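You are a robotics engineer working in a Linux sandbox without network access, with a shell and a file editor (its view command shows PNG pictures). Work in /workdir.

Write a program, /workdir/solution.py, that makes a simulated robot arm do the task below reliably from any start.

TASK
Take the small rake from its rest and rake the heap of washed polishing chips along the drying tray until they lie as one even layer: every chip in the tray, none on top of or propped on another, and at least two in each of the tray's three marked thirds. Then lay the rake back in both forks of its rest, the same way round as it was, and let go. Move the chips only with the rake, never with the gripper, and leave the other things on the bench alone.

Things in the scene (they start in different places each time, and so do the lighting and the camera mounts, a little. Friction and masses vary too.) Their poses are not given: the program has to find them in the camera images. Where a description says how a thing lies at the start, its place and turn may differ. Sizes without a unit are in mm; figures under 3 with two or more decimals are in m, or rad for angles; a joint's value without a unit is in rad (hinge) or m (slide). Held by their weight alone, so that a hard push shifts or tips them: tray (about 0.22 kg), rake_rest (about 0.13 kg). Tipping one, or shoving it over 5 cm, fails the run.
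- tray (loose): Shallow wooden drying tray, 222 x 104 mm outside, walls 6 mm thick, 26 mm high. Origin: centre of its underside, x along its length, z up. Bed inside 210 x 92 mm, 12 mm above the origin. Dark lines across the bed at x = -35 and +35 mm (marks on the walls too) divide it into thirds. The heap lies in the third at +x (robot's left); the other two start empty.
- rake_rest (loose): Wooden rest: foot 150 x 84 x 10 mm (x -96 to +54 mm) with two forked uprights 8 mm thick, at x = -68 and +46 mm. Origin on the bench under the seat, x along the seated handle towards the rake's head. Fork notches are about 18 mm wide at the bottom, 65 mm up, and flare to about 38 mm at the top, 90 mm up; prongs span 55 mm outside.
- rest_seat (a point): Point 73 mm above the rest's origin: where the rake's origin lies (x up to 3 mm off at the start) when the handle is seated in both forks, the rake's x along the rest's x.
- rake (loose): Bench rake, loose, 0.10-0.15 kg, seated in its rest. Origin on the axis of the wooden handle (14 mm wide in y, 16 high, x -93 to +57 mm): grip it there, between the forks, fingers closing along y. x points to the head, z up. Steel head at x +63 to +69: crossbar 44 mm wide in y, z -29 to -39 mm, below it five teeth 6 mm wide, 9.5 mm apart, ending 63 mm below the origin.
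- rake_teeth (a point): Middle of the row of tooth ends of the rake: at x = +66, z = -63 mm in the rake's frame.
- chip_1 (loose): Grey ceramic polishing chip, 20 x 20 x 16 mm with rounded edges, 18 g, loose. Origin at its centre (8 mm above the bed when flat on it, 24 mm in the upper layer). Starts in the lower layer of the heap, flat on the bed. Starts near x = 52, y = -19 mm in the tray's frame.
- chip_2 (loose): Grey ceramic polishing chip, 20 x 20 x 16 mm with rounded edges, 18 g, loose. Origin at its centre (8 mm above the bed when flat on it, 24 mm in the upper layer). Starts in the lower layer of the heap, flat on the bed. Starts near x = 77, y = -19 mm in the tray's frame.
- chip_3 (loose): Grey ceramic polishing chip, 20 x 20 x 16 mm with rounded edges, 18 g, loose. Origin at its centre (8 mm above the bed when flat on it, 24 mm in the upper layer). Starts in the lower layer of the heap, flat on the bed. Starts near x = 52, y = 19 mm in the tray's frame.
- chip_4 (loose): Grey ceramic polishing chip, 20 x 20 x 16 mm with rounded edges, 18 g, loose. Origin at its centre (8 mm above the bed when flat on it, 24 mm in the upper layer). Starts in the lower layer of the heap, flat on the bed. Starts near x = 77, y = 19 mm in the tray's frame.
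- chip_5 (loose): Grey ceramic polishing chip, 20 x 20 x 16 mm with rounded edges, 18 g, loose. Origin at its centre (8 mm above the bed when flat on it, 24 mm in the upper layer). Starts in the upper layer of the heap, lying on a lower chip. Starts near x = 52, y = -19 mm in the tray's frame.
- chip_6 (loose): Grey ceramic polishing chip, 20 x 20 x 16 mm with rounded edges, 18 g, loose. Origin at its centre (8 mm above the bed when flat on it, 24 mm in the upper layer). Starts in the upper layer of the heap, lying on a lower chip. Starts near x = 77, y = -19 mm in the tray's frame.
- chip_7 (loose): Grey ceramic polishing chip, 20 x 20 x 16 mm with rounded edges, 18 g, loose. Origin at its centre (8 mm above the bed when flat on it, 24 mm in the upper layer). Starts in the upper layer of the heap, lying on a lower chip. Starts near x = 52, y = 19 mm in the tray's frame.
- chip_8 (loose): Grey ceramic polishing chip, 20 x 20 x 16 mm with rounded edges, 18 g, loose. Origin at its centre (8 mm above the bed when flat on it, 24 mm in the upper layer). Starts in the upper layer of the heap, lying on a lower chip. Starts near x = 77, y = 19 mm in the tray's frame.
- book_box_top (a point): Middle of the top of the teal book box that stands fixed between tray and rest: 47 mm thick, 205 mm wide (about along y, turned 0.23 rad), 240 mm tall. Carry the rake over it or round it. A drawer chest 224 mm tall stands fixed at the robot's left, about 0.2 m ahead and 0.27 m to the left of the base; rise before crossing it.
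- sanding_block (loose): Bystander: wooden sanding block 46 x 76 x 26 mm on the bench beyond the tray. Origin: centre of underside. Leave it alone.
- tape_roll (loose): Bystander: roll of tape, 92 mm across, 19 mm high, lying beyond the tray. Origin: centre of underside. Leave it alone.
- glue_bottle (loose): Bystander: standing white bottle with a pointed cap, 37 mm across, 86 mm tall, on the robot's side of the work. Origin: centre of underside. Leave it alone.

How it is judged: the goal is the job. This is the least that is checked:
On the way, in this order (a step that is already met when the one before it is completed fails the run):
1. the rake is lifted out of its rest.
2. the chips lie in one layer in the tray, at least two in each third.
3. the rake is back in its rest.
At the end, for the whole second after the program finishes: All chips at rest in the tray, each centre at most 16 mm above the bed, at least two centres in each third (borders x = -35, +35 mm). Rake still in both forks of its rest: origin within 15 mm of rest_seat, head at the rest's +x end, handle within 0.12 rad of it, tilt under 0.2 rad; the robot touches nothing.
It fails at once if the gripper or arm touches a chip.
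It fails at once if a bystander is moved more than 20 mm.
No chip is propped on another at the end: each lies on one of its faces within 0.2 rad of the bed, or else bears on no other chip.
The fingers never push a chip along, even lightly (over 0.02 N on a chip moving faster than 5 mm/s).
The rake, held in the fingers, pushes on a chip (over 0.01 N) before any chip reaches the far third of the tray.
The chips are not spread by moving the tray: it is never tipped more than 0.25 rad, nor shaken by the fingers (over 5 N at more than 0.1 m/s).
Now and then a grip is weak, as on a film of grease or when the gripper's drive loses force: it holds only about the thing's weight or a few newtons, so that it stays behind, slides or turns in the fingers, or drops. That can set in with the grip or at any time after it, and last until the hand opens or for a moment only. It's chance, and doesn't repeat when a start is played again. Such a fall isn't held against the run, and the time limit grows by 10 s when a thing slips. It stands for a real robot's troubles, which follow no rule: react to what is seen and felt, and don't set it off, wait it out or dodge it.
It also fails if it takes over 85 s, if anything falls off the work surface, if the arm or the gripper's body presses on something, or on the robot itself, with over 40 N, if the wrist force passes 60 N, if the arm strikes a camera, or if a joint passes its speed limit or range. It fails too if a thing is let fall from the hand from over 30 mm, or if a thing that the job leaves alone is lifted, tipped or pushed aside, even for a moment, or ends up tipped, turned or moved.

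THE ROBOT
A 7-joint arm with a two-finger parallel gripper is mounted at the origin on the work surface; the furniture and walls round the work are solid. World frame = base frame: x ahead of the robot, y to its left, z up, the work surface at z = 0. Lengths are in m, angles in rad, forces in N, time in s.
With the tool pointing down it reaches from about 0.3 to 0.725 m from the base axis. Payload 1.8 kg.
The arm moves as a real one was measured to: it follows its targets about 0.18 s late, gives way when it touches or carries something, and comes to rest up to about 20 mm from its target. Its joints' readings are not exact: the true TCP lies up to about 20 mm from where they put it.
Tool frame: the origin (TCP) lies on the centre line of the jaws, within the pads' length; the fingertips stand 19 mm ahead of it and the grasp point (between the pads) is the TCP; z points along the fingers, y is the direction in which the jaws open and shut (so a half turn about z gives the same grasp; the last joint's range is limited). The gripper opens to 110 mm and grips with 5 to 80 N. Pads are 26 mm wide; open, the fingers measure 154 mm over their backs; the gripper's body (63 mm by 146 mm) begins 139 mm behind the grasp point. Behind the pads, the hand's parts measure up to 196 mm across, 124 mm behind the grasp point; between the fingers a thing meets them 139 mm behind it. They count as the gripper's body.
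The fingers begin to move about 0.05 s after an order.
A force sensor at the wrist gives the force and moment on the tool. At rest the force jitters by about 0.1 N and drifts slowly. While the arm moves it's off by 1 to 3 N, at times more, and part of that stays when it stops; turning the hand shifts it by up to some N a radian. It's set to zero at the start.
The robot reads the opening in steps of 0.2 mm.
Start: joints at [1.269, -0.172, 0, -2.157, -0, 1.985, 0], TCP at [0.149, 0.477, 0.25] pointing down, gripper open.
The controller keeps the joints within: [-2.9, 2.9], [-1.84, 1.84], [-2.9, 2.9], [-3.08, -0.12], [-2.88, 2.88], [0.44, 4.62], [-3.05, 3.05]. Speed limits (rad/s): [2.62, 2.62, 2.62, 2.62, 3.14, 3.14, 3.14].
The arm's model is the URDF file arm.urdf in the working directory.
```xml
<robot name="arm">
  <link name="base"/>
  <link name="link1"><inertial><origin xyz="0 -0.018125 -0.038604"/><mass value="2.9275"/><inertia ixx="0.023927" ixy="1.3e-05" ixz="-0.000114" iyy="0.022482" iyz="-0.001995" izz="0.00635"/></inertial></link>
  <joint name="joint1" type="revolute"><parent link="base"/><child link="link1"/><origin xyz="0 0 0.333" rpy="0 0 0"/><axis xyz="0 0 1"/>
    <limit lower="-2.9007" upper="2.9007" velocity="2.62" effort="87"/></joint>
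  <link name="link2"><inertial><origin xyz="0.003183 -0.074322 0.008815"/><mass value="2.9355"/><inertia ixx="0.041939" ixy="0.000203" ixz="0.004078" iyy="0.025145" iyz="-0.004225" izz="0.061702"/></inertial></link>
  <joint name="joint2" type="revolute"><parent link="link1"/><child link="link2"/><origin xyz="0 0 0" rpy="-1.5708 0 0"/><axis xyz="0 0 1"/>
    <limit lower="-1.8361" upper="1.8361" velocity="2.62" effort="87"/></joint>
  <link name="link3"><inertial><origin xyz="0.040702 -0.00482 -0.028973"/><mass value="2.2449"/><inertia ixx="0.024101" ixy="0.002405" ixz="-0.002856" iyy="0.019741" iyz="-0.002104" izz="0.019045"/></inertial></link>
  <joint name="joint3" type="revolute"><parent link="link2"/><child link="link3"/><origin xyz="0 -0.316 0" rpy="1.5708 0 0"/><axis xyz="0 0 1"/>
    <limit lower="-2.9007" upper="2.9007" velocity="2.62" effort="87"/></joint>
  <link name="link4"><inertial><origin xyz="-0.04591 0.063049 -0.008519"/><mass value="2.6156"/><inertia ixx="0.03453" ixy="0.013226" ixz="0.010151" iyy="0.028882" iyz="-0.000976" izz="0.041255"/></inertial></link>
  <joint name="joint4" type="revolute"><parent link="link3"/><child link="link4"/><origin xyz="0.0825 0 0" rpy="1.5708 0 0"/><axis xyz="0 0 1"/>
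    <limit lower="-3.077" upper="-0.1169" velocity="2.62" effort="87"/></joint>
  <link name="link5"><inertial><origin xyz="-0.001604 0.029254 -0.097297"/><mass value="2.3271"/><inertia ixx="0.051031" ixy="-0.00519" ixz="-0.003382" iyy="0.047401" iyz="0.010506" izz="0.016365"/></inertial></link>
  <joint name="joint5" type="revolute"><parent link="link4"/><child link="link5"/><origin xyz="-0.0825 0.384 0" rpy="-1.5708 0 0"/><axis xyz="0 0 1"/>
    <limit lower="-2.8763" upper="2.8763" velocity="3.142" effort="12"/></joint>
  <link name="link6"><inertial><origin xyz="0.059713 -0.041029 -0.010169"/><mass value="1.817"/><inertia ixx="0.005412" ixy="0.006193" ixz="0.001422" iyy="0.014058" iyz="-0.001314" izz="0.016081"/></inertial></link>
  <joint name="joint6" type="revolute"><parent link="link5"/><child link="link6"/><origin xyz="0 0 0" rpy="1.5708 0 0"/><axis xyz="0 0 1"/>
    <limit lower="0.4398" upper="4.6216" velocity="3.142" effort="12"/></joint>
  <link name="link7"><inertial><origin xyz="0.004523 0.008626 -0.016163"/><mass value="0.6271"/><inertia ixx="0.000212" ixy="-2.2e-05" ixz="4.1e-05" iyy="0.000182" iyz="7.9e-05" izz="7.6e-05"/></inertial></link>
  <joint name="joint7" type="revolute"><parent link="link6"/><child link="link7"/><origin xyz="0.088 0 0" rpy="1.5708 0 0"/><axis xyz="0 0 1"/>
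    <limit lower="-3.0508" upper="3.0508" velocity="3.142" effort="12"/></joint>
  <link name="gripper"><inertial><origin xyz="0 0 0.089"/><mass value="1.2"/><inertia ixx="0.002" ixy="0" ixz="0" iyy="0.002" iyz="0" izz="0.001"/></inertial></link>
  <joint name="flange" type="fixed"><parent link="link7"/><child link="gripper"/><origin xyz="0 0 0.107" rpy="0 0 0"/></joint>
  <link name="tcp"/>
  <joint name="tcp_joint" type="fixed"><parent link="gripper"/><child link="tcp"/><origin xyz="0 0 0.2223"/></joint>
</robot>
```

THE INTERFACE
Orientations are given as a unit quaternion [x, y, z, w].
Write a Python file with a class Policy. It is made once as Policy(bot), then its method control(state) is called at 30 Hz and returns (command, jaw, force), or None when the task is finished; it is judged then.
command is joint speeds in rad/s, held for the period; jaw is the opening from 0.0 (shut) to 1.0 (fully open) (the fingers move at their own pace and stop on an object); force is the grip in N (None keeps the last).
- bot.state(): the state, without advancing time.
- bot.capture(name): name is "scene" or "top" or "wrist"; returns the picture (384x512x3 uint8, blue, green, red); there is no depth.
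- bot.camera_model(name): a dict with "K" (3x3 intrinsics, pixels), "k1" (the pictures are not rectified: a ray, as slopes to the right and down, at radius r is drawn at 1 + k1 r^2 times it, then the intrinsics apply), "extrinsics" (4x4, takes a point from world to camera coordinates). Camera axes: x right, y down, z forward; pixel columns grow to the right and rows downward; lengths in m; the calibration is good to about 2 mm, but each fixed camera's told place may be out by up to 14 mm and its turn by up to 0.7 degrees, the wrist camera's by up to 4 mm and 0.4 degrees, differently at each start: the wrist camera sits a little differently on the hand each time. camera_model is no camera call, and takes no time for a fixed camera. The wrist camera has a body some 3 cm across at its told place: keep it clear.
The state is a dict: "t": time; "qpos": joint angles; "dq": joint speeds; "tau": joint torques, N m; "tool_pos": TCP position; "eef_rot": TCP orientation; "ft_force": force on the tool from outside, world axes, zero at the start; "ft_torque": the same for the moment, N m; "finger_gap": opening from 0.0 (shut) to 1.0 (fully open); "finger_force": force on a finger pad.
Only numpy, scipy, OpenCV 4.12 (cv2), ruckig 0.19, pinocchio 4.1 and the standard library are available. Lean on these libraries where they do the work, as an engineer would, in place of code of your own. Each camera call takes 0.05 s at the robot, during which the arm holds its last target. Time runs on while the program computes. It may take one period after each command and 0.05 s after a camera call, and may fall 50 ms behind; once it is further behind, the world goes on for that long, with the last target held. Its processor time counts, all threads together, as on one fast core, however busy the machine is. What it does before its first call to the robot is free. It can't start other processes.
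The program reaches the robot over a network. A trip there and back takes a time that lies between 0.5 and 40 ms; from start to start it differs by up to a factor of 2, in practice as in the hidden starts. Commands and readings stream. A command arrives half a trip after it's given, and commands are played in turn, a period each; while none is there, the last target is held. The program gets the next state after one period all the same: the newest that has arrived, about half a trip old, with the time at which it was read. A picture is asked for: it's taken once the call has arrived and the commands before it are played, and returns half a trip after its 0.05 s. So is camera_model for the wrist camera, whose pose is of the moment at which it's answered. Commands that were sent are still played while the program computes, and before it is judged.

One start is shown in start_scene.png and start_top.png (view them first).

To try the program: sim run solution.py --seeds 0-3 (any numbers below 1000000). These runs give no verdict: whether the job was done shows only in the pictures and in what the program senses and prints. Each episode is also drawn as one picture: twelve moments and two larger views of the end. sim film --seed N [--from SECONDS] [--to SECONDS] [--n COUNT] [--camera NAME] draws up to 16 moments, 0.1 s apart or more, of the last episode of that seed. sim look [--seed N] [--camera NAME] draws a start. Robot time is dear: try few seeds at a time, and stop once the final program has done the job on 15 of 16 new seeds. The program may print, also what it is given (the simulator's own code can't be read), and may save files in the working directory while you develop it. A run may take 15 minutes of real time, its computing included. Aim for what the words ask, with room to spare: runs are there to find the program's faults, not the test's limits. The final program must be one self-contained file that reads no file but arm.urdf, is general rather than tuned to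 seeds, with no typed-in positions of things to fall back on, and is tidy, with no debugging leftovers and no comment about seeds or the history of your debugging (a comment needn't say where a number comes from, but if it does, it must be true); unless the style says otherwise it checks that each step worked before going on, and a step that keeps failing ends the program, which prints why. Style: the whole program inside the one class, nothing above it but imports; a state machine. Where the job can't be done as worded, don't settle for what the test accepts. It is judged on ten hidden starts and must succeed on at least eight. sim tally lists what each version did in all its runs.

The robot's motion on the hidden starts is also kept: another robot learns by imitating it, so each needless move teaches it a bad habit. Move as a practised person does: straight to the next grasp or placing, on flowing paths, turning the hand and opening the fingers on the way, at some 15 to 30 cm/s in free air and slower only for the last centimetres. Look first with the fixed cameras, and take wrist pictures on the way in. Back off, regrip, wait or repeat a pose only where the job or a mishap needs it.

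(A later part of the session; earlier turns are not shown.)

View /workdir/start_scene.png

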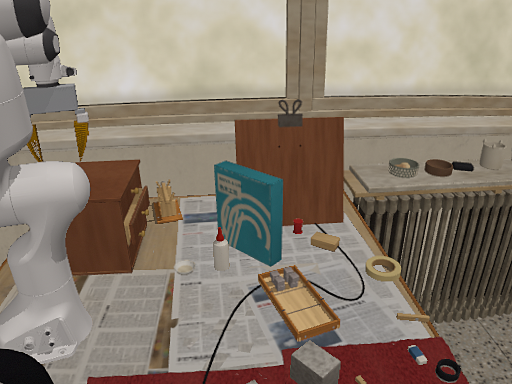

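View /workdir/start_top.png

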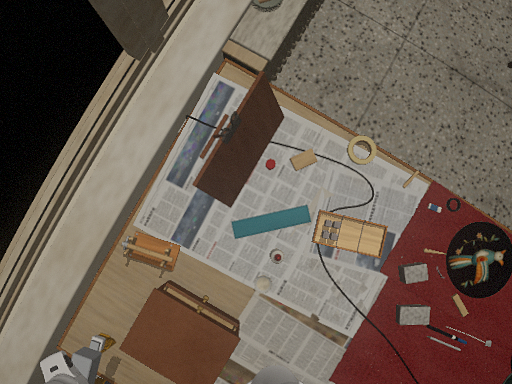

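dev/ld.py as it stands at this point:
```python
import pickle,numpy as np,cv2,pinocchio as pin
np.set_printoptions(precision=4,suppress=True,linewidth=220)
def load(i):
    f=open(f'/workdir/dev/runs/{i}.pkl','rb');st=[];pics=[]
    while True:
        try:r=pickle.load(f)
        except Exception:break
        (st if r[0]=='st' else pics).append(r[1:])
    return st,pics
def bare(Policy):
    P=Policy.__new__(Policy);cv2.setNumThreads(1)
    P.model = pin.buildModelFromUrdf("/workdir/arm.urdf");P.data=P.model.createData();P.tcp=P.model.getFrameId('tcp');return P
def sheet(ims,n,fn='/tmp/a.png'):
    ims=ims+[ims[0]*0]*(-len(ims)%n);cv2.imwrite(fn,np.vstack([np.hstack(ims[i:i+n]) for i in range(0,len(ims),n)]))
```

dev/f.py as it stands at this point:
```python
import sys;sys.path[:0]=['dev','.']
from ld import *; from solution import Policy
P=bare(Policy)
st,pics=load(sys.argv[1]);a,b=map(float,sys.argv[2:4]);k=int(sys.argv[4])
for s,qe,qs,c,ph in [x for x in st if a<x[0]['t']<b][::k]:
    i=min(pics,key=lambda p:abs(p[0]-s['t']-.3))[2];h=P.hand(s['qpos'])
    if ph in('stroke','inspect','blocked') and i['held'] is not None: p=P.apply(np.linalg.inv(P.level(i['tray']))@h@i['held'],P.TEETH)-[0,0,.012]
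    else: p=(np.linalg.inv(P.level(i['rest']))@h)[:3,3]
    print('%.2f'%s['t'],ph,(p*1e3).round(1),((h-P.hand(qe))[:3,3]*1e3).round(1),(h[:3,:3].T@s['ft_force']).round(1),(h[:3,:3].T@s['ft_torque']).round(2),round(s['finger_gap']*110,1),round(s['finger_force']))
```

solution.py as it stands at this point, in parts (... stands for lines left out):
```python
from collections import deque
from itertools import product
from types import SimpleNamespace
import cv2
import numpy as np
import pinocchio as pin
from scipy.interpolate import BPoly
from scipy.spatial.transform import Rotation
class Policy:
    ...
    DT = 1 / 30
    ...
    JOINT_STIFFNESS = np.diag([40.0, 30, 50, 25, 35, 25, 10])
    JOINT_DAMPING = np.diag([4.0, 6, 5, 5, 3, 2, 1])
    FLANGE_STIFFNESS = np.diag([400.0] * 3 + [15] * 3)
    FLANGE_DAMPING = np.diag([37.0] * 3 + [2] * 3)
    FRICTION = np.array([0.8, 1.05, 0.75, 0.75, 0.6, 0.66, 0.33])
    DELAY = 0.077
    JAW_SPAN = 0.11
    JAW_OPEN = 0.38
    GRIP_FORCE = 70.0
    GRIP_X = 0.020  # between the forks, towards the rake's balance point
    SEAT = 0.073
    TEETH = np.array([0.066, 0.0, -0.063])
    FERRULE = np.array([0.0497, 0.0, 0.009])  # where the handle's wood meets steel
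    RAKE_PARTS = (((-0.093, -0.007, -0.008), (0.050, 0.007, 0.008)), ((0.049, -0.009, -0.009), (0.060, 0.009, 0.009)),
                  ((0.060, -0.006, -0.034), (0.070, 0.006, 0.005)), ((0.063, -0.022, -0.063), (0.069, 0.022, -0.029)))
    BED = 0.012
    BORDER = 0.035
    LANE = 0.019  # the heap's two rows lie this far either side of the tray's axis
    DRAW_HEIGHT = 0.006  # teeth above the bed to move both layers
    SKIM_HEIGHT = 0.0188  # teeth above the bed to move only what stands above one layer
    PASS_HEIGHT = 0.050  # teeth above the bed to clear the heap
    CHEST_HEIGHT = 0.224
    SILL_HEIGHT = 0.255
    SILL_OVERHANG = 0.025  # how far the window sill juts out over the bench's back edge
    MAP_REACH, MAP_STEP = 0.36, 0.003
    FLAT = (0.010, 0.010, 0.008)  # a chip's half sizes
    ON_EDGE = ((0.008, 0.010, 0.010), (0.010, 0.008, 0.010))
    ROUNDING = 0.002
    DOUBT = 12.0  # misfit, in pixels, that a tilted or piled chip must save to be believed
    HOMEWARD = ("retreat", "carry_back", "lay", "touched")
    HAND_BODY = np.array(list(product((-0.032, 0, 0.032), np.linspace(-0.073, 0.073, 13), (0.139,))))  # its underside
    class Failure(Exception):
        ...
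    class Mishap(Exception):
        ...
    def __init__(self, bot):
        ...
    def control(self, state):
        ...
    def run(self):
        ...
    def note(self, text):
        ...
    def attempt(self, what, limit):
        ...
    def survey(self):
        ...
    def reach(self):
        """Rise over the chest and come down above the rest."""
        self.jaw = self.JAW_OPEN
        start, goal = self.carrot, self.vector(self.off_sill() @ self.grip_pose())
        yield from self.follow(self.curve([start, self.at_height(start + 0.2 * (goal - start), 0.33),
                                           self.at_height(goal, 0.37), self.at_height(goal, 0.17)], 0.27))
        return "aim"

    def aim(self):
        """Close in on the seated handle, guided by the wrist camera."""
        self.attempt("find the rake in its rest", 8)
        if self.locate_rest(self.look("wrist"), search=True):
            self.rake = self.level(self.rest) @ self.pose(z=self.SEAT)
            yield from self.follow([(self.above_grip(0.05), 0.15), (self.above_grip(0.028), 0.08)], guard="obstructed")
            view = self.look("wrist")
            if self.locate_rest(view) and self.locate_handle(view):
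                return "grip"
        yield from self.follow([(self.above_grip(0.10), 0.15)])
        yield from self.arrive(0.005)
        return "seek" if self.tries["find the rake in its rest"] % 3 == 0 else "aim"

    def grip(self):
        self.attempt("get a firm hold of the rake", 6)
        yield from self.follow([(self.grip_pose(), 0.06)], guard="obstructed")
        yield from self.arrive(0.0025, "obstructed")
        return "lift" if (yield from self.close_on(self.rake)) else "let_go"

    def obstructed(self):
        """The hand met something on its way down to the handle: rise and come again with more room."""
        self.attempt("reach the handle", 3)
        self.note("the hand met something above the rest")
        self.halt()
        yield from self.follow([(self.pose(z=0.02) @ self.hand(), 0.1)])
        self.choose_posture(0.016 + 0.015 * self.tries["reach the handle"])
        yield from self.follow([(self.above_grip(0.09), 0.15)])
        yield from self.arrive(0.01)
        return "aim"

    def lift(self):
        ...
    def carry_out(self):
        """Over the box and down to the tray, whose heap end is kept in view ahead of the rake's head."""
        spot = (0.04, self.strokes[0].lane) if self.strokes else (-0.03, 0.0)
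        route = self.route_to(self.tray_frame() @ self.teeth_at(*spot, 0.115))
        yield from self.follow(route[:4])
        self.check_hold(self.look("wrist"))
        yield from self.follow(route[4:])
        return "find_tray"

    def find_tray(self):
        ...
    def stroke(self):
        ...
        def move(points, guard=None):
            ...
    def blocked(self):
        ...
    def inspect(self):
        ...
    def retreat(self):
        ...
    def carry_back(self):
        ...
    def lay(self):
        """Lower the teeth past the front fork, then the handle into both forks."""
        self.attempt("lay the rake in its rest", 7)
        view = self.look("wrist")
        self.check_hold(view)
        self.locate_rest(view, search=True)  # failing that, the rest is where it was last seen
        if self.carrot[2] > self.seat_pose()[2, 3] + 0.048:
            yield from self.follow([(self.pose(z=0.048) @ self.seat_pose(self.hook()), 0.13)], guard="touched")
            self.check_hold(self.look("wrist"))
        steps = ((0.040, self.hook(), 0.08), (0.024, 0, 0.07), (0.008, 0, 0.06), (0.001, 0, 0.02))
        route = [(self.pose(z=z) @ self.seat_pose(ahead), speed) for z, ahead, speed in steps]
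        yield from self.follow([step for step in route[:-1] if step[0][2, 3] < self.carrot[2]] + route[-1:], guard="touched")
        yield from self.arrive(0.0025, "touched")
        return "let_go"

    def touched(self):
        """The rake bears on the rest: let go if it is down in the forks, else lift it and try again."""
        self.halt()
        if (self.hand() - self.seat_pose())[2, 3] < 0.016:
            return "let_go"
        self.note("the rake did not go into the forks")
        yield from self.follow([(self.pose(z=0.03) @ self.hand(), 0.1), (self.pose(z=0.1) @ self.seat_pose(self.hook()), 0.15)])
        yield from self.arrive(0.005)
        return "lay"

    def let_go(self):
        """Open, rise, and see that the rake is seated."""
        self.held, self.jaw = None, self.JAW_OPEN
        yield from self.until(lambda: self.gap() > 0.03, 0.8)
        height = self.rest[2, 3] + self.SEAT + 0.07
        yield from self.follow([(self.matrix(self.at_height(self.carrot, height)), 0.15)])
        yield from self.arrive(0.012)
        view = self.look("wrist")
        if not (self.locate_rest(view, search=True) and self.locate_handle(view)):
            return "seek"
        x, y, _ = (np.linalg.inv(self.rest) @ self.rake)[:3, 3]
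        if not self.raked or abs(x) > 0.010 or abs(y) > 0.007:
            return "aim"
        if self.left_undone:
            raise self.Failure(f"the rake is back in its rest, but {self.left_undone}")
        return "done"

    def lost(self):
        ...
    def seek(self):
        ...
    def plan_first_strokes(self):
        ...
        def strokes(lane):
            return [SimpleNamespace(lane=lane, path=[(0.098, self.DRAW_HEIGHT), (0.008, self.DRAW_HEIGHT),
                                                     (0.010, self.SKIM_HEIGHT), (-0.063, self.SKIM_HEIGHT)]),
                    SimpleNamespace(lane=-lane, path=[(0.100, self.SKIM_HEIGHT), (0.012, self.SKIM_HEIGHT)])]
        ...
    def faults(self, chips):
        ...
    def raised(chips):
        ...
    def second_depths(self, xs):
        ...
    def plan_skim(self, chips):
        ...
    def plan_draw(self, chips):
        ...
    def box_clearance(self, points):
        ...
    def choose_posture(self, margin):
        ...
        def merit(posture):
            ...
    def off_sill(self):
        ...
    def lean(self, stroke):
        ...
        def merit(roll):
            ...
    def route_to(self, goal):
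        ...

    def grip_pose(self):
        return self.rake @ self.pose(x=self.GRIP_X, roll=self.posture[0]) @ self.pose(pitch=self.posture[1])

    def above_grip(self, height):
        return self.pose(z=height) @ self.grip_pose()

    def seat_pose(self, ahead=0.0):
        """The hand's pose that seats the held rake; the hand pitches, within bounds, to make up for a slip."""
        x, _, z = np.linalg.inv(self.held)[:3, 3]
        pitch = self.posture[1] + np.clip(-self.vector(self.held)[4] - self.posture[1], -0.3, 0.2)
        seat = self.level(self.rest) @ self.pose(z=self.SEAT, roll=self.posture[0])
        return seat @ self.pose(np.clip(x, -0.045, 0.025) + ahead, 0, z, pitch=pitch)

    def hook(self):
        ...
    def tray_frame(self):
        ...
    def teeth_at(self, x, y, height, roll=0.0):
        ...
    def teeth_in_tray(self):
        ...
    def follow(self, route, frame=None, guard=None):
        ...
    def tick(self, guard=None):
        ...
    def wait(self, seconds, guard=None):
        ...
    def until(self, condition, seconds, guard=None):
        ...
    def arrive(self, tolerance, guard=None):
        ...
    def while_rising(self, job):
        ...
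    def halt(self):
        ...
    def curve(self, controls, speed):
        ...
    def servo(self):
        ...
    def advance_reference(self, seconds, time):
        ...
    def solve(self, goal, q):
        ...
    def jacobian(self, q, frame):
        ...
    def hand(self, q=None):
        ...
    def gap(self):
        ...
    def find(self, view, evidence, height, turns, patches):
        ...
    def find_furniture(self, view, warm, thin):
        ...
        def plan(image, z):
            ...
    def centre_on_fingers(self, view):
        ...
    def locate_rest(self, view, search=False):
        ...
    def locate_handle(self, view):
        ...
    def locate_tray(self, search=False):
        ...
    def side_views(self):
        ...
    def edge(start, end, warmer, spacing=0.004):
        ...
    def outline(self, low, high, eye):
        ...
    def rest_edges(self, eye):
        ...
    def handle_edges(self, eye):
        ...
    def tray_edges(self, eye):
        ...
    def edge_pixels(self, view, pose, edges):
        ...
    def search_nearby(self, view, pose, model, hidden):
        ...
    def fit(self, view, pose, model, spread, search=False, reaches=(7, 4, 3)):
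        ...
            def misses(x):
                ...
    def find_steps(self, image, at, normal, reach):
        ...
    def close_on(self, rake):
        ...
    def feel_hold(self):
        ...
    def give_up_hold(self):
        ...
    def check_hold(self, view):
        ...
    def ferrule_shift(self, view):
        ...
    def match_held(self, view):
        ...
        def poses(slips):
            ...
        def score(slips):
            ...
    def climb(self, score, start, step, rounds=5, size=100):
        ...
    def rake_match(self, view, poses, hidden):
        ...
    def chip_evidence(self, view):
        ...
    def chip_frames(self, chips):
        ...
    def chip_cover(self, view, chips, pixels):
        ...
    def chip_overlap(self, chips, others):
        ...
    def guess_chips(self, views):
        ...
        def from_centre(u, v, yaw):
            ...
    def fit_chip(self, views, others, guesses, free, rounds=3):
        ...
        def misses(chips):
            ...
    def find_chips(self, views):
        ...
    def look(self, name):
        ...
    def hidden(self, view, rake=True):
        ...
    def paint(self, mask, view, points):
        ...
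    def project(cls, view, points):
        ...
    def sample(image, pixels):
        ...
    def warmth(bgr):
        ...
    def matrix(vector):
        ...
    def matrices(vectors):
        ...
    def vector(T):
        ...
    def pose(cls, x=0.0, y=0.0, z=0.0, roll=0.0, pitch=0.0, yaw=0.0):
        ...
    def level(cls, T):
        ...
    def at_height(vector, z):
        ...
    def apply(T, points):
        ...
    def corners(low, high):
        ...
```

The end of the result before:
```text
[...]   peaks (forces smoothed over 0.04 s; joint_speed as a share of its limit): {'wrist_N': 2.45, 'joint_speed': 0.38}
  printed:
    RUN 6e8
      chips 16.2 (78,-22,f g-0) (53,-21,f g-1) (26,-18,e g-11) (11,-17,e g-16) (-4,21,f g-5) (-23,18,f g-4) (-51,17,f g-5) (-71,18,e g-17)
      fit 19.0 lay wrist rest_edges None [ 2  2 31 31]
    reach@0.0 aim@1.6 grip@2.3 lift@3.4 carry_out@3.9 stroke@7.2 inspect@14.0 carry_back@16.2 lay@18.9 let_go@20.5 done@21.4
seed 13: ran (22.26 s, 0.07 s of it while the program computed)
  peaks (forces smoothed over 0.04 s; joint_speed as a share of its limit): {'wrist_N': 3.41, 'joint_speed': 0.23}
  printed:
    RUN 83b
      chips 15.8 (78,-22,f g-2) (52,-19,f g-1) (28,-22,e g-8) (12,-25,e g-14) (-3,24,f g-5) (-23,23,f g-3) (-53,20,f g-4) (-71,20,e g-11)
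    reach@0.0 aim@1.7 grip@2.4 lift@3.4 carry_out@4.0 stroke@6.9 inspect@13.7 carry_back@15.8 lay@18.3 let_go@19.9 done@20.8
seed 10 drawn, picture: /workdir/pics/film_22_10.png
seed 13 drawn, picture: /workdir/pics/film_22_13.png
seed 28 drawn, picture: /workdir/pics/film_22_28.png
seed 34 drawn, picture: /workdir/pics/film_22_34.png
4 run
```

```bash
cd /workdir; cat > dev/a8.py <<'E'
import sys;sys.path[:0]=['dev','.']
from ld import *; from solution import Policy
P=bare(Policy);out=[]
for r in sys.argv[1:]:
  r,a,b=r.split(':');st,pics=load(r)
  for k,(t,v,i) in enumerate(pics[:-1]):
    if v.name!='wrist' or not float(a)<t<float(b):continue
    n=pics[k+1][2];T=n['rest'];im=cv2.resize(v.image,None,fx=1.5,fy=1.5,interpolation=cv2.INTER_CUBIC);print(round(t,1),i['phase'],P.vector(T)[[0,1,2,5]],P.vector(np.linalg.inv(T)@n['rake'])[[0,1,5]],n['held'] is None or P.vector(n['held'])[[0,2,4]])
    for p in P.project(v,P.apply(T,P.rest_edges(np.linalg.inv(v.T@T)[:3,3])[:,0])): cv2.circle(im,tuple(np.round(p*1.5+.25).astype(int)),1,(0,255,0),-1)
    im=im[60:560,210:560].copy();cv2.putText(im,'%.1f %s'%(t,i['phase']),(5,20),0,.6,(0,0,255),2);out.append(im)
sheet(out,6)
E
python dev/a8.py 2ae:1:4 2ae:17:25.6 348:1:4.3 348:23:27; python dev/f.py 2ae 9.3 13.5 4
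```

View /tmp/a.png

```text
1.8 aim [0.4908 0.3799 0.0046 1.8159] [-0.  0.  0.] True
2.5 aim [0.4893 0.3809 0.0063 1.8197] [ 0.0015  0.0015 -0.0053] True
3.6 grip [0.4893 0.3809 0.0063 1.8197] [ 0.0015  0.0015 -0.0053] [-0.0162  0.0084  0.3988]
18.0 lay [0.4893 0.3809 0.0063 1.8197] [ 0.0015  0.0015 -0.0053] [-0.0162  0.0084  0.3988]
18.4 lay [0.4893 0.3809 0.0063 1.8197] [ 0.0015  0.0015 -0.0053] True
20.5 let_go [0.4925 0.3705 0.0063 1.8092] [0.0103 0.0008 0.0049] True
20.5 aim [0.4925 0.3706 0.0063 1.8101] [-0. -0. -0.] True
21.0 aim [0.4933 0.3705 0.0092 1.8062] [0.0101 0.0013 0.0081] True
22.1 grip [0.4933 0.3705 0.0092 1.8062] [0.0101 0.0013 0.0081] [-0.018   0.008   0.3994]
22.6 lay [0.4933 0.3705 0.0092 1.8062] [0.0101 0.0013 0.0081] [-0.018   0.008   0.3994]
22.9 lay [0.4933 0.3705 0.0092 1.8062] [0.0101 0.0013 0.0081] True
25.0 let_go [0.4898 0.3807 0.005  1.8119] [-0.011   0.     -0.0047] True
25.0 aim [0.4895 0.3807 0.0041 1.8147] [-0.  0.  0.] True
25.6 aim [0.4896 0.3807 0.0048 1.8137] [-0.011  -0.0002 -0.0056] True
2.0 aim [ 0.5411  0.3463 -0.0031  1.749 ] [-0.  0.  0.] True
2.8 aim [ 0.5411  0.3463 -0.0031  1.749 ] [-0.  0.  0.] True
3.7 aim [0.54   0.3504 0.0107 1.751 ] [-0.  0.  0.] True
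4.3 aim [0.54   0.3512 0.0116 1.7525] [-0.0018  0.0024 -0.0004] True
23.1 lay [0.5387 0.3497 0.0007 1.7434] [ 0.0009 -0.0003  0.0078] [-0.017   0.0073  0.3484]
23.5 lay [0.5387 0.3497 0.0007 1.7434] [ 0.0009 -0.0003  0.0078] True
25.7 let_go [ 0.5378  0.3524 -0.0012  1.7524] [-0.0034 -0.0002 -0.0058] True
9.33 stroke [20.6 21.4 22.1] [ 0.7  0.9 -0.1] [-0.9 -0.1 -1.3] [-0.04  1.2   0.01] 11.4 70
9.47 stroke [11.7 21.4 23.7] [ 0.3 -0.3 -0.7] [-1.8  0.2 -0.7] [-0.01  1.27 -0.  ] 11.4 70
9.60 stroke [ 7.9 18.2 11.7] [ 0.5 -0.9 -1.6] [-1.3 -0.1 -1.6] [-0.02  1.17  0.  ] 11.4 70
9.73 stroke [ 6.2 18.1 16.3] [ 1.1  0.6 -1.3] [-0.1  0.1 -1.7] [-0.02  1.09  0.01] 11.4 70
9.87 stroke [-1.4 18.  19. ] [ 1.5  1.9 -0. ] [ 0.1  0.7 -0.9] [-0.02  1.1  -0.  ] 11.4 70
10.00 stroke [-14.1  18.6  19.8] [0.7 1.3 0.8] [-0.3  0.2 -0.7] [-0.    1.18  0.  ] 11.4 70
10.13 stroke [-27.7  18.8  19.4] [0.1 0.1 0.5] [-0.9  0.2 -1. ] [-0.    1.23 -0.03] 11.4 70
10.27 stroke [-39.6  18.7  18.8] [0.3 0.3 0. ] [-1.  -0.2 -1.6] [-0.01  1.23  0.01] 11.4 70
10.40 stroke [-50.5  18.6  19.1] [ 0.6  0.9 -0. ] [-1.4  0.5 -2.3] [-0.01  1.2   0.  ] 11.4 70
10.53 stroke [-60.3  18.8  21.9] [ 0.2  0.1 -0.7] [-2.   0.2 -1.9] [0.03 1.29 0.  ] 11.4 70
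10.67 stroke [-65.4  18.5  30.7] [-0.1 -1.4 -2.4] [-2.8 -0.5 -1.3] [-0.01  1.34 -0.02] 11.4 70
10.80 stroke [-62.8  17.4  42.8] [-0.4 -2.4 -2. ] [-2.5 -0.  -0.5] [ 0.01  1.36 -0.01] 11.4 70
10.93 stroke [-49.6  14.4  50.4] [-1.3 -3.6  0.5] [-1.4 -0.1 -0.6] [0.01 1.27 0.  ] 11.4 70
11.07 stroke [-28.8  10.1  51.4] [-1.9 -3.8  1.1] [-1.4  0.1  0.2] [-0.02  1.25 -0.  ] 11.4 70
11.20 stroke [-4.5  5.1 50.2] [-1.5 -2.2  0.2] [-0.2 -0.1 -1.2] [-0.03  1.15  0.  ] 11.4 70
11.33 stroke [17.9  0.5 49.4] [-1.8 -1.9 -0.4] [-0.2 -0.8 -1. ] [-0.02  1.19  0.01] 11.4 70
11.47 stroke [39.5 -4.9 49.9] [-1.7 -2.5  0.1] [-0.2 -0.1 -0.4] [-0.02  1.2   0.01] 11.4 70
11.60 stroke [ 61.5 -10.   50.3] [-1.7 -2.5  0.4] [-0.7  0.9 -0.7] [-0.03  1.2   0.02] 11.4 70
11.73 stroke [ 83.1 -14.8  49.7] [-1.3 -1.5  0.4] [-0.1 -0.9 -0.6] [-0.06  1.06 -0.  ] 11.4 70
11.92 stroke [100.2 -18.4  44.5] [-0.   0.9  0.8] [ 0.6 -0.  -1.7] [-0.08  1.03  0.01] 11.4 70
12.05 stroke [101.1 -18.9  38.5] [0.1 0.6 0.2] [-0.9 -0.1 -1. ] [-0.04  1.19 -0.01] 11.4 70
12.18 stroke [100.4 -18.7  32. ] [-0.1  0.4  0.2] [-0.7 -0.1 -0.8] [-0.05  1.17  0.01] 11.4 70
12.32 stroke [100.  -18.2  25.8] [-0.4  0.4  0.5] [-0.8  0.1 -0.8] [-0.    1.2   0.02] 11.4 70
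12.45 stroke [ 97.7 -18.2  20.5] [-0.1  0.7  0.1] [-0.6 -0.5 -1.9] [-0.04  1.13 -0.01] 11.4 70
12.58 stroke [ 89.8 -18.4  17.9] [ 0.2  0.9 -0.7] [-0.9 -0.3 -1.7] [-0.04  1.1  -0.  ] 11.4 70
12.72 stroke [ 78.7 -18.9  18.1] [ 0.3  1.3 -0.5] [-0.5 -0.  -1.9] [-0.01  1.13  0.01] 11.4 70
12.85 stroke [ 66.9 -19.4  19.2] [0.7 1.5 0.3] [-0.7  0.2 -1.8] [-0.02  1.19  0.01] 11.4 70
12.98 stroke [ 54.5 -19.5  19.4] [0.8 1.2 0.5] [-0.3  0.1 -0.9] [-0.04  1.18  0.  ] 11.4 70
13.12 stroke [ 42.5 -19.3  19.1] [0.6 1.3 0.2] [-1.1 -0.2 -1.2] [-0.01  1.2  -0.01] 11.4 70
13.25 stroke [ 30.9 -19.4  19.2] [0.8 1.5 0.2] [-1.   0.1 -1.1] [-0.01  1.16  0.01] 11.4 70
13.38 inspect [ 19.6 -19.4  20.1] [ 0.6  1.  -0.1] [-0.9 -0.1 -1.8] [-0.02  1.26 -0.  ] 11.4 70
```

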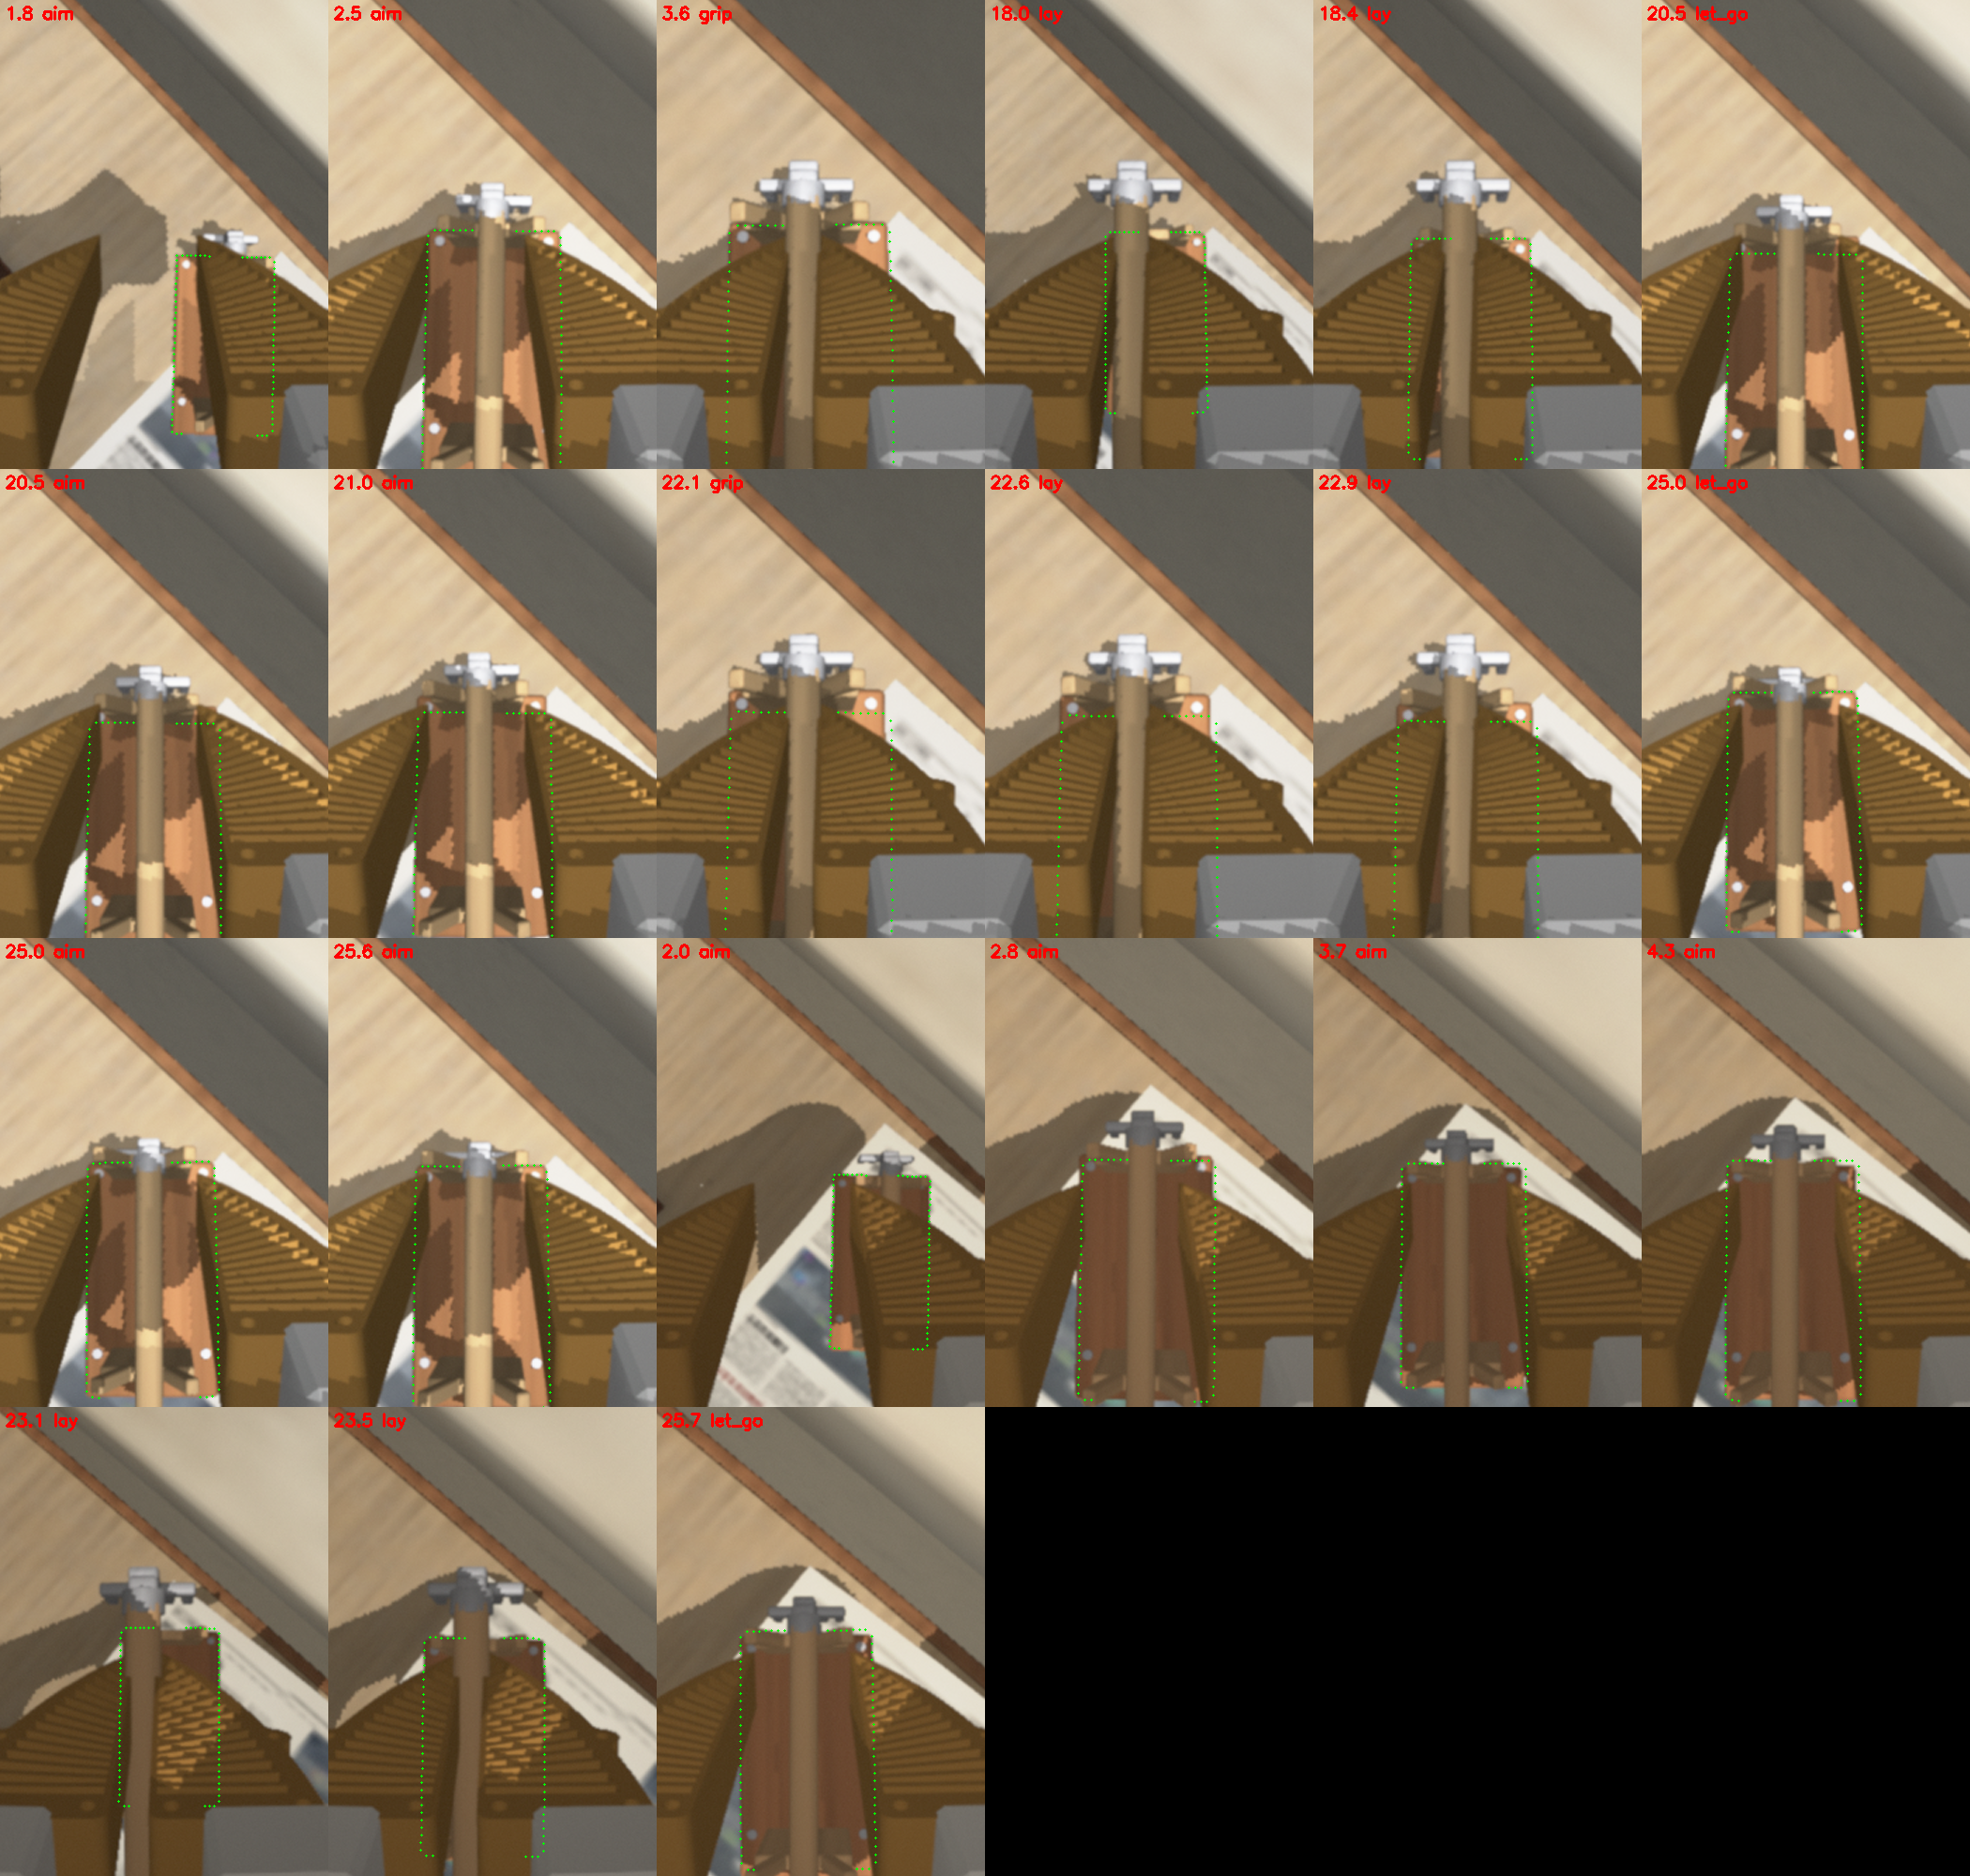

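```bash
cd /workdir; python - <<'E'
s=open('solution.py').read()
def between(a,b,new):
    global s
    i=s.index(a); j=s.index(b,i); s=s[:i]+new+s[j:]
def rep(a,b):
    global s
    assert s.count(a)==1,(a,s.count(a)); s=s.replace(a,b)
rep("self.vector(self.off_sill() @ self.grip_pose())","self.vector(self.viewpoint(0.10))")
rep("self.at_height(goal, 0.37), self.at_height(goal, 0.17)], 0.27","self.at_height(goal, 0.37), goal], 0.27")
rep("[(self.above_grip(0.05), 0.15), (self.above_grip(0.028), 0.08)], guard","[(self.viewpoint(0.055), 0.15), (self.viewpoint(0.033), 0.08)], guard")
rep("[(self.above_grip(0.10), 0.15)]","[(self.viewpoint(0.10), 0.15)]")
rep("[(self.above_grip(0.09), 0.15)]","[(self.viewpoint(0.09), 0.15)]")
rep('''[(self.grip_pose(), 0.06)], guard="obstructed")''','''[(self.above_grip(0.012), 0.08), (self.grip_pose(), 0.05)], guard="obstructed")''')
rep('''    def seat_pose(self''','''    def viewpoint(self, height):
        """Above the grip, and so far back along the leaning hand's axis that the rest shows ahead of the fingers."""
        back = (height + self.SEAT) * np.tan(self.posture[1]) - 0.008
        return self.pose(*self.rake[:3, 0] * back) @ self.above_grip(height)

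    def seat_pose(self''')
rep('''        view = self.look("wrist")
        self.check_hold(view)
        self.locate_rest(view, search=True)  # failing that, the rest is where it was last seen
''','''        self.check_hold(self.look("wrist"))
''')
between('''        yield from self.follow([(self.pose(z=0.03) @ self.hand(), 0.1), (self.pose(z=0.1)''','    def let_go','''        above = self.pose(z=0.11) @ self.seat_pose(self.hook())
        behind = self.pose(z=0.11) @ self.seat_pose(0.18 * np.tan(self.posture[1]) - 0.02)
        yield from self.follow([(self.pose(z=0.03) @ self.hand(), 0.1), (above, 0.15), (behind, 0.15)])
        yield from self.arrive(0.005)
        self.locate_rest(self.look("wrist"), search=True)
        yield from self.follow([(self.pose(z=0.1) @ self.seat_pose(self.hook()), 0.15)])
        return "lay"

''')
between("        height = self.rest[2, 3] + self.SEAT + 0.07","        x, y, _ = (np.linalg.inv(self.rest)",'''        self.rake = self.level(self.rest) @ self.pose(z=self.SEAT)
        clear = [(self.pose(z=0.012) @ self.matrix(self.carrot), 0.12)] if self.carrot[2] < self.rake[2, 3] + 0.03 else []
        yield from self.follow(clear + [(self.viewpoint(0.075), 0.17)])
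        yield from self.arrive(0.012)
        view = self.look("wrist")
        if not ((self.locate_rest(view) or self.locate_rest(view, search=True)) and self.locate_handle(view)):
            return "seek"
''')
rep("abs(x) > 0.010 or","abs(x) > 0.011 or")
rep('''        return "lift" if (yield from self.close_on(self.rake)) else "let_go"
''','''        if not (yield from self.close_on(self.rake)):
            return "let_go"
        self.rest = self.rest @ self.pose(y=(np.linalg.inv(self.rest) @ self.hand())[1, 3])  # the forks centre on the handle
        return "lift"
''')
rep('''(0.008, self.DRAW_HEIGHT),
                                                     (0.010, self.SKIM_HEIGHT), (-0.063,''','''(0.006, self.DRAW_HEIGHT),
                                                     (0.008, self.SKIM_HEIGHT), (-0.059,''')
open('solution.py','w').write(s)
E
cat > dev/inject.py <<'E'

_Logged = Policy
class Policy(_Logged):
    def __init__(s, bot):
        super().__init__(bot)
        for k in range(99):
            try: open(f'dev/slot/{k}', 'x'); break
            except FileExistsError: pass
        s._inj = PLAN[k % len(PLAN)]; s._t0 = None; s._over = False; print('INJECT', s._inj)
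    def control(s, st):
        r = super().control(st)
        if r is None: return r
        phase, delay, force, jaw = s._inj
        if s._t0 is None and s.phase == phase: s._t0 = st['t'] + delay
        if s._t0 is not None and st['t'] > s._t0 and not s._over:
            s._over = s.jaw > 0
            if not s._over: return r[0], jaw if st['t'] < s._t0 + .3 else 0., force
        return r
E
cat > dev/inj.sh <<'E'
rm -rf dev/slot; mkdir dev/slot; (cat solution.py dev/logger.py dev/inject.py; echo "PLAN=$2") > dev/try.py; sim run dev/try.py --seeds $1
E
bash dev/inj.sh 16-21 "[('carry_out',.5,5,0),('carry_out',1.5,5,.14),('carry_out',2.6,5,.14),('stroke',2.,5,0),('stroke',5.5,5,.14),('carry_back',1.2,5,0)]"
```

```text
seed 16: ran (8.26 s, 0.08 s of it while the program computed)
  peaks (forces smoothed over 0.04 s; joint_speed as a share of its limit): {'wrist_N': 2.9, 'joint_speed': 0.31}
  printed:
    RUN 60d
    INJECT ('carry_out', 1.5, 5, 0.14)
    6.0 s: the hold is bad; regripping in the rest
    6.1 s: the rake is no longer in the fingers
    Stopped in state 'seek' at 6.8 s: dropped
    reach@0.0 aim@1.8 grip@2.5 lift@3.6 carry_out@4.2 retreat@6.0 lost@6.1 seek@6.1
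seed 17: ran (40.38 s, 0.23 s of it while the program computed)
  peaks (forces smoothed over 0.04 s; joint_speed as a share of its limit): {'wrist_N': 2.64, 'joint_speed': 0.29}
  printed:
    RUN acb
    INJECT ('stroke', 2.0, 5, 0)
    9.5 s: the hold is bad; regripping in the rest
      chips 24.3 (88,-23,e g-2) (69,-17,P g40) (67,-16,T-0.0,0.1 g15) (46,-22,e g9) (46,-18,P g12) (12,23,e g-27) (-2,21,e g-10) (-14,20,e g-52)
    24.3 s: a chip at x = 46 mm lies on or against another; a chip at x = 69 mm lies on or against another; the far third holds fewer than two chips
      chips 29.1 (78,-18,f g0) (51,-15,f g0) (20,-21,f g-1) (14,23,e g-20) (3,22,e g8) (2,-8,e g-27) (-12,21,f g-1) (-43,-5,e g0)
    29.1 s: the far third holds fewer than two chips
      chips 33.8 (78,-18,f g0) (51,-15,f g0) (20,-22,f g0) (-18,23,e g-19) (-20,-9,e g-35) (-33,22,e g-23) (-42,4,e g11) (-48,22,e g-7)
    reach@0.0 aim@1.6 grip@2.3 lift@3.5 carry_out@4.0 stroke@7.1 retreat@9.5 carry_back@9.8 lay@14.5 let_go@16.0 aim@17.0 grip@17.5 lift@18.6 carry_out@19.2 inspect@22.4 stroke@25.0 inspect@27.1 stroke@29.8 inspect@31.8 carry_back@33.8 lay@36.4 let_go@38.0 done@38.9
seed 18: ran (10.29 s, 0.14 s of it while the program computed)
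  peaks (forces smoothed over 0.04 s; joint_speed as a share of its limit): {'wrist_N': 3.41, 'joint_speed': 0.25}
  printed:
    RUN 13b
    INJECT ('carry_out', 2.6, 5, 0.14)
    7.2 s: the rake slipped in the fingers, its teeth by 10 mm
    7.4 s: the rake is no longer in the fingers
    Stopped in state 'seek' at 8.9 s: dropped
    reach@0.0 aim@2.0 grip@2.7 lift@3.8 carry_out@4.3 stroke@7.1 lost@7.4 seek@7.4
seed 19: ran (37.73 s, 0.13 s of it while the program computed)
  peaks (forces smoothed over 0.04 s; joint_speed as a share of its limit): {'wrist_N': 3.35, 'joint_speed': 0.31}
  printed:
    RUN 02f
    INJECT ('carry_out', 0.5, 5, 0)
    4.3 s: the hold is bad; regripping in the rest
    4.7 s: the rake is no longer in the fingers
      fit 5.66 let_go wrist rest_edges None [ 5 17 29 29]
    9.1 s: the hold is bad; regripping in the rest
    15.5 s: the hold is bad; regripping in the rest
    15.6 s: the rake slipped in the fingers, its teeth by 2 mm
    15.8 s: the rake is no longer in the fingers
      chips 31.0 (78,-19,f g-0) (54,-18,f g2) (30,-15,e g-3) (13,-13,e g-15) (-5,20,f g-4) (-25,17,f g-3) (-54,23,f g2) (-73,23,e g-8)
    reach@0.0 aim@1.8 grip@2.5 lift@3.8 lay@4.3 let_go@4.7 aim@5.6 grip@6.1 lift@7.6 carry_out@8.2 lay@9.1 let_go@12.1 aim@13.1 grip@13.6 lift@15.0 lay@15.5 let_go@15.8 aim@16.7 grip@17.3 lift@18.6 carry_out@19.1 stroke@22.2 inspect@28.8 carry_back@31.0 lay@33.7 let_go@35.2 done@36.3
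seed 20: ran (16.5 s, 0.07 s of it while the program computed)
  peaks (forces smoothed over 0.04 s; joint_speed as a share of its limit): {'wrist_N': 2.34, 'joint_speed': 0.34}
  printed:
    RUN c8c
    INJECT ('stroke', 5.5, 5, 0.14)
    13.1 s: the hold is bad; regripping in the rest
    13.2 s: the rake is no longer in the fingers
    Stopped in state 'seek' at 15.1 s: dropped
    reach@0.0 aim@1.8 grip@2.4 lift@3.5 carry_out@4.1 stroke@7.2 retreat@13.1 lost@13.2 seek@13.2
seed 21: ran (22.32 s, 0.12 s of it while the program computed)
  peaks (forces smoothed over 0.04 s; joint_speed as a share of its limit): {'wrist_N': 2.96, 'joint_speed': 0.22}
  printed:
    RUN 05f
    INJECT ('carry_back', 1.2, 5, 0)
      chips 16.0 (77,-21,f g-2) (54,-21,f g1) (26,-19,e g-15) (11,-12,e g-28) (-6,20,f g-4) (-25,21,f g-2) (-47,15,e g-9) (-63,17,e g-17)
    reach@0.0 aim@1.9 grip@2.6 lift@3.7 carry_out@4.2 stroke@7.2 inspect@13.8 carry_back@16.0 lay@18.4 let_go@19.9 done@20.9
seed 16 drawn, picture: /workdir/pics/film_28_16.png
seed 17 drawn, picture: /workdir/pics/film_28_17.png
seed 18 drawn, picture: /workdir/pics/film_28_18.png
seed 19 drawn, picture: /workdir/pics/film_28_19.png
seed 20 drawn, picture: /workdir/pics/film_28_20.png
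seed 21 drawn, picture: /workdir/pics/film_28_21.png
6 run
```

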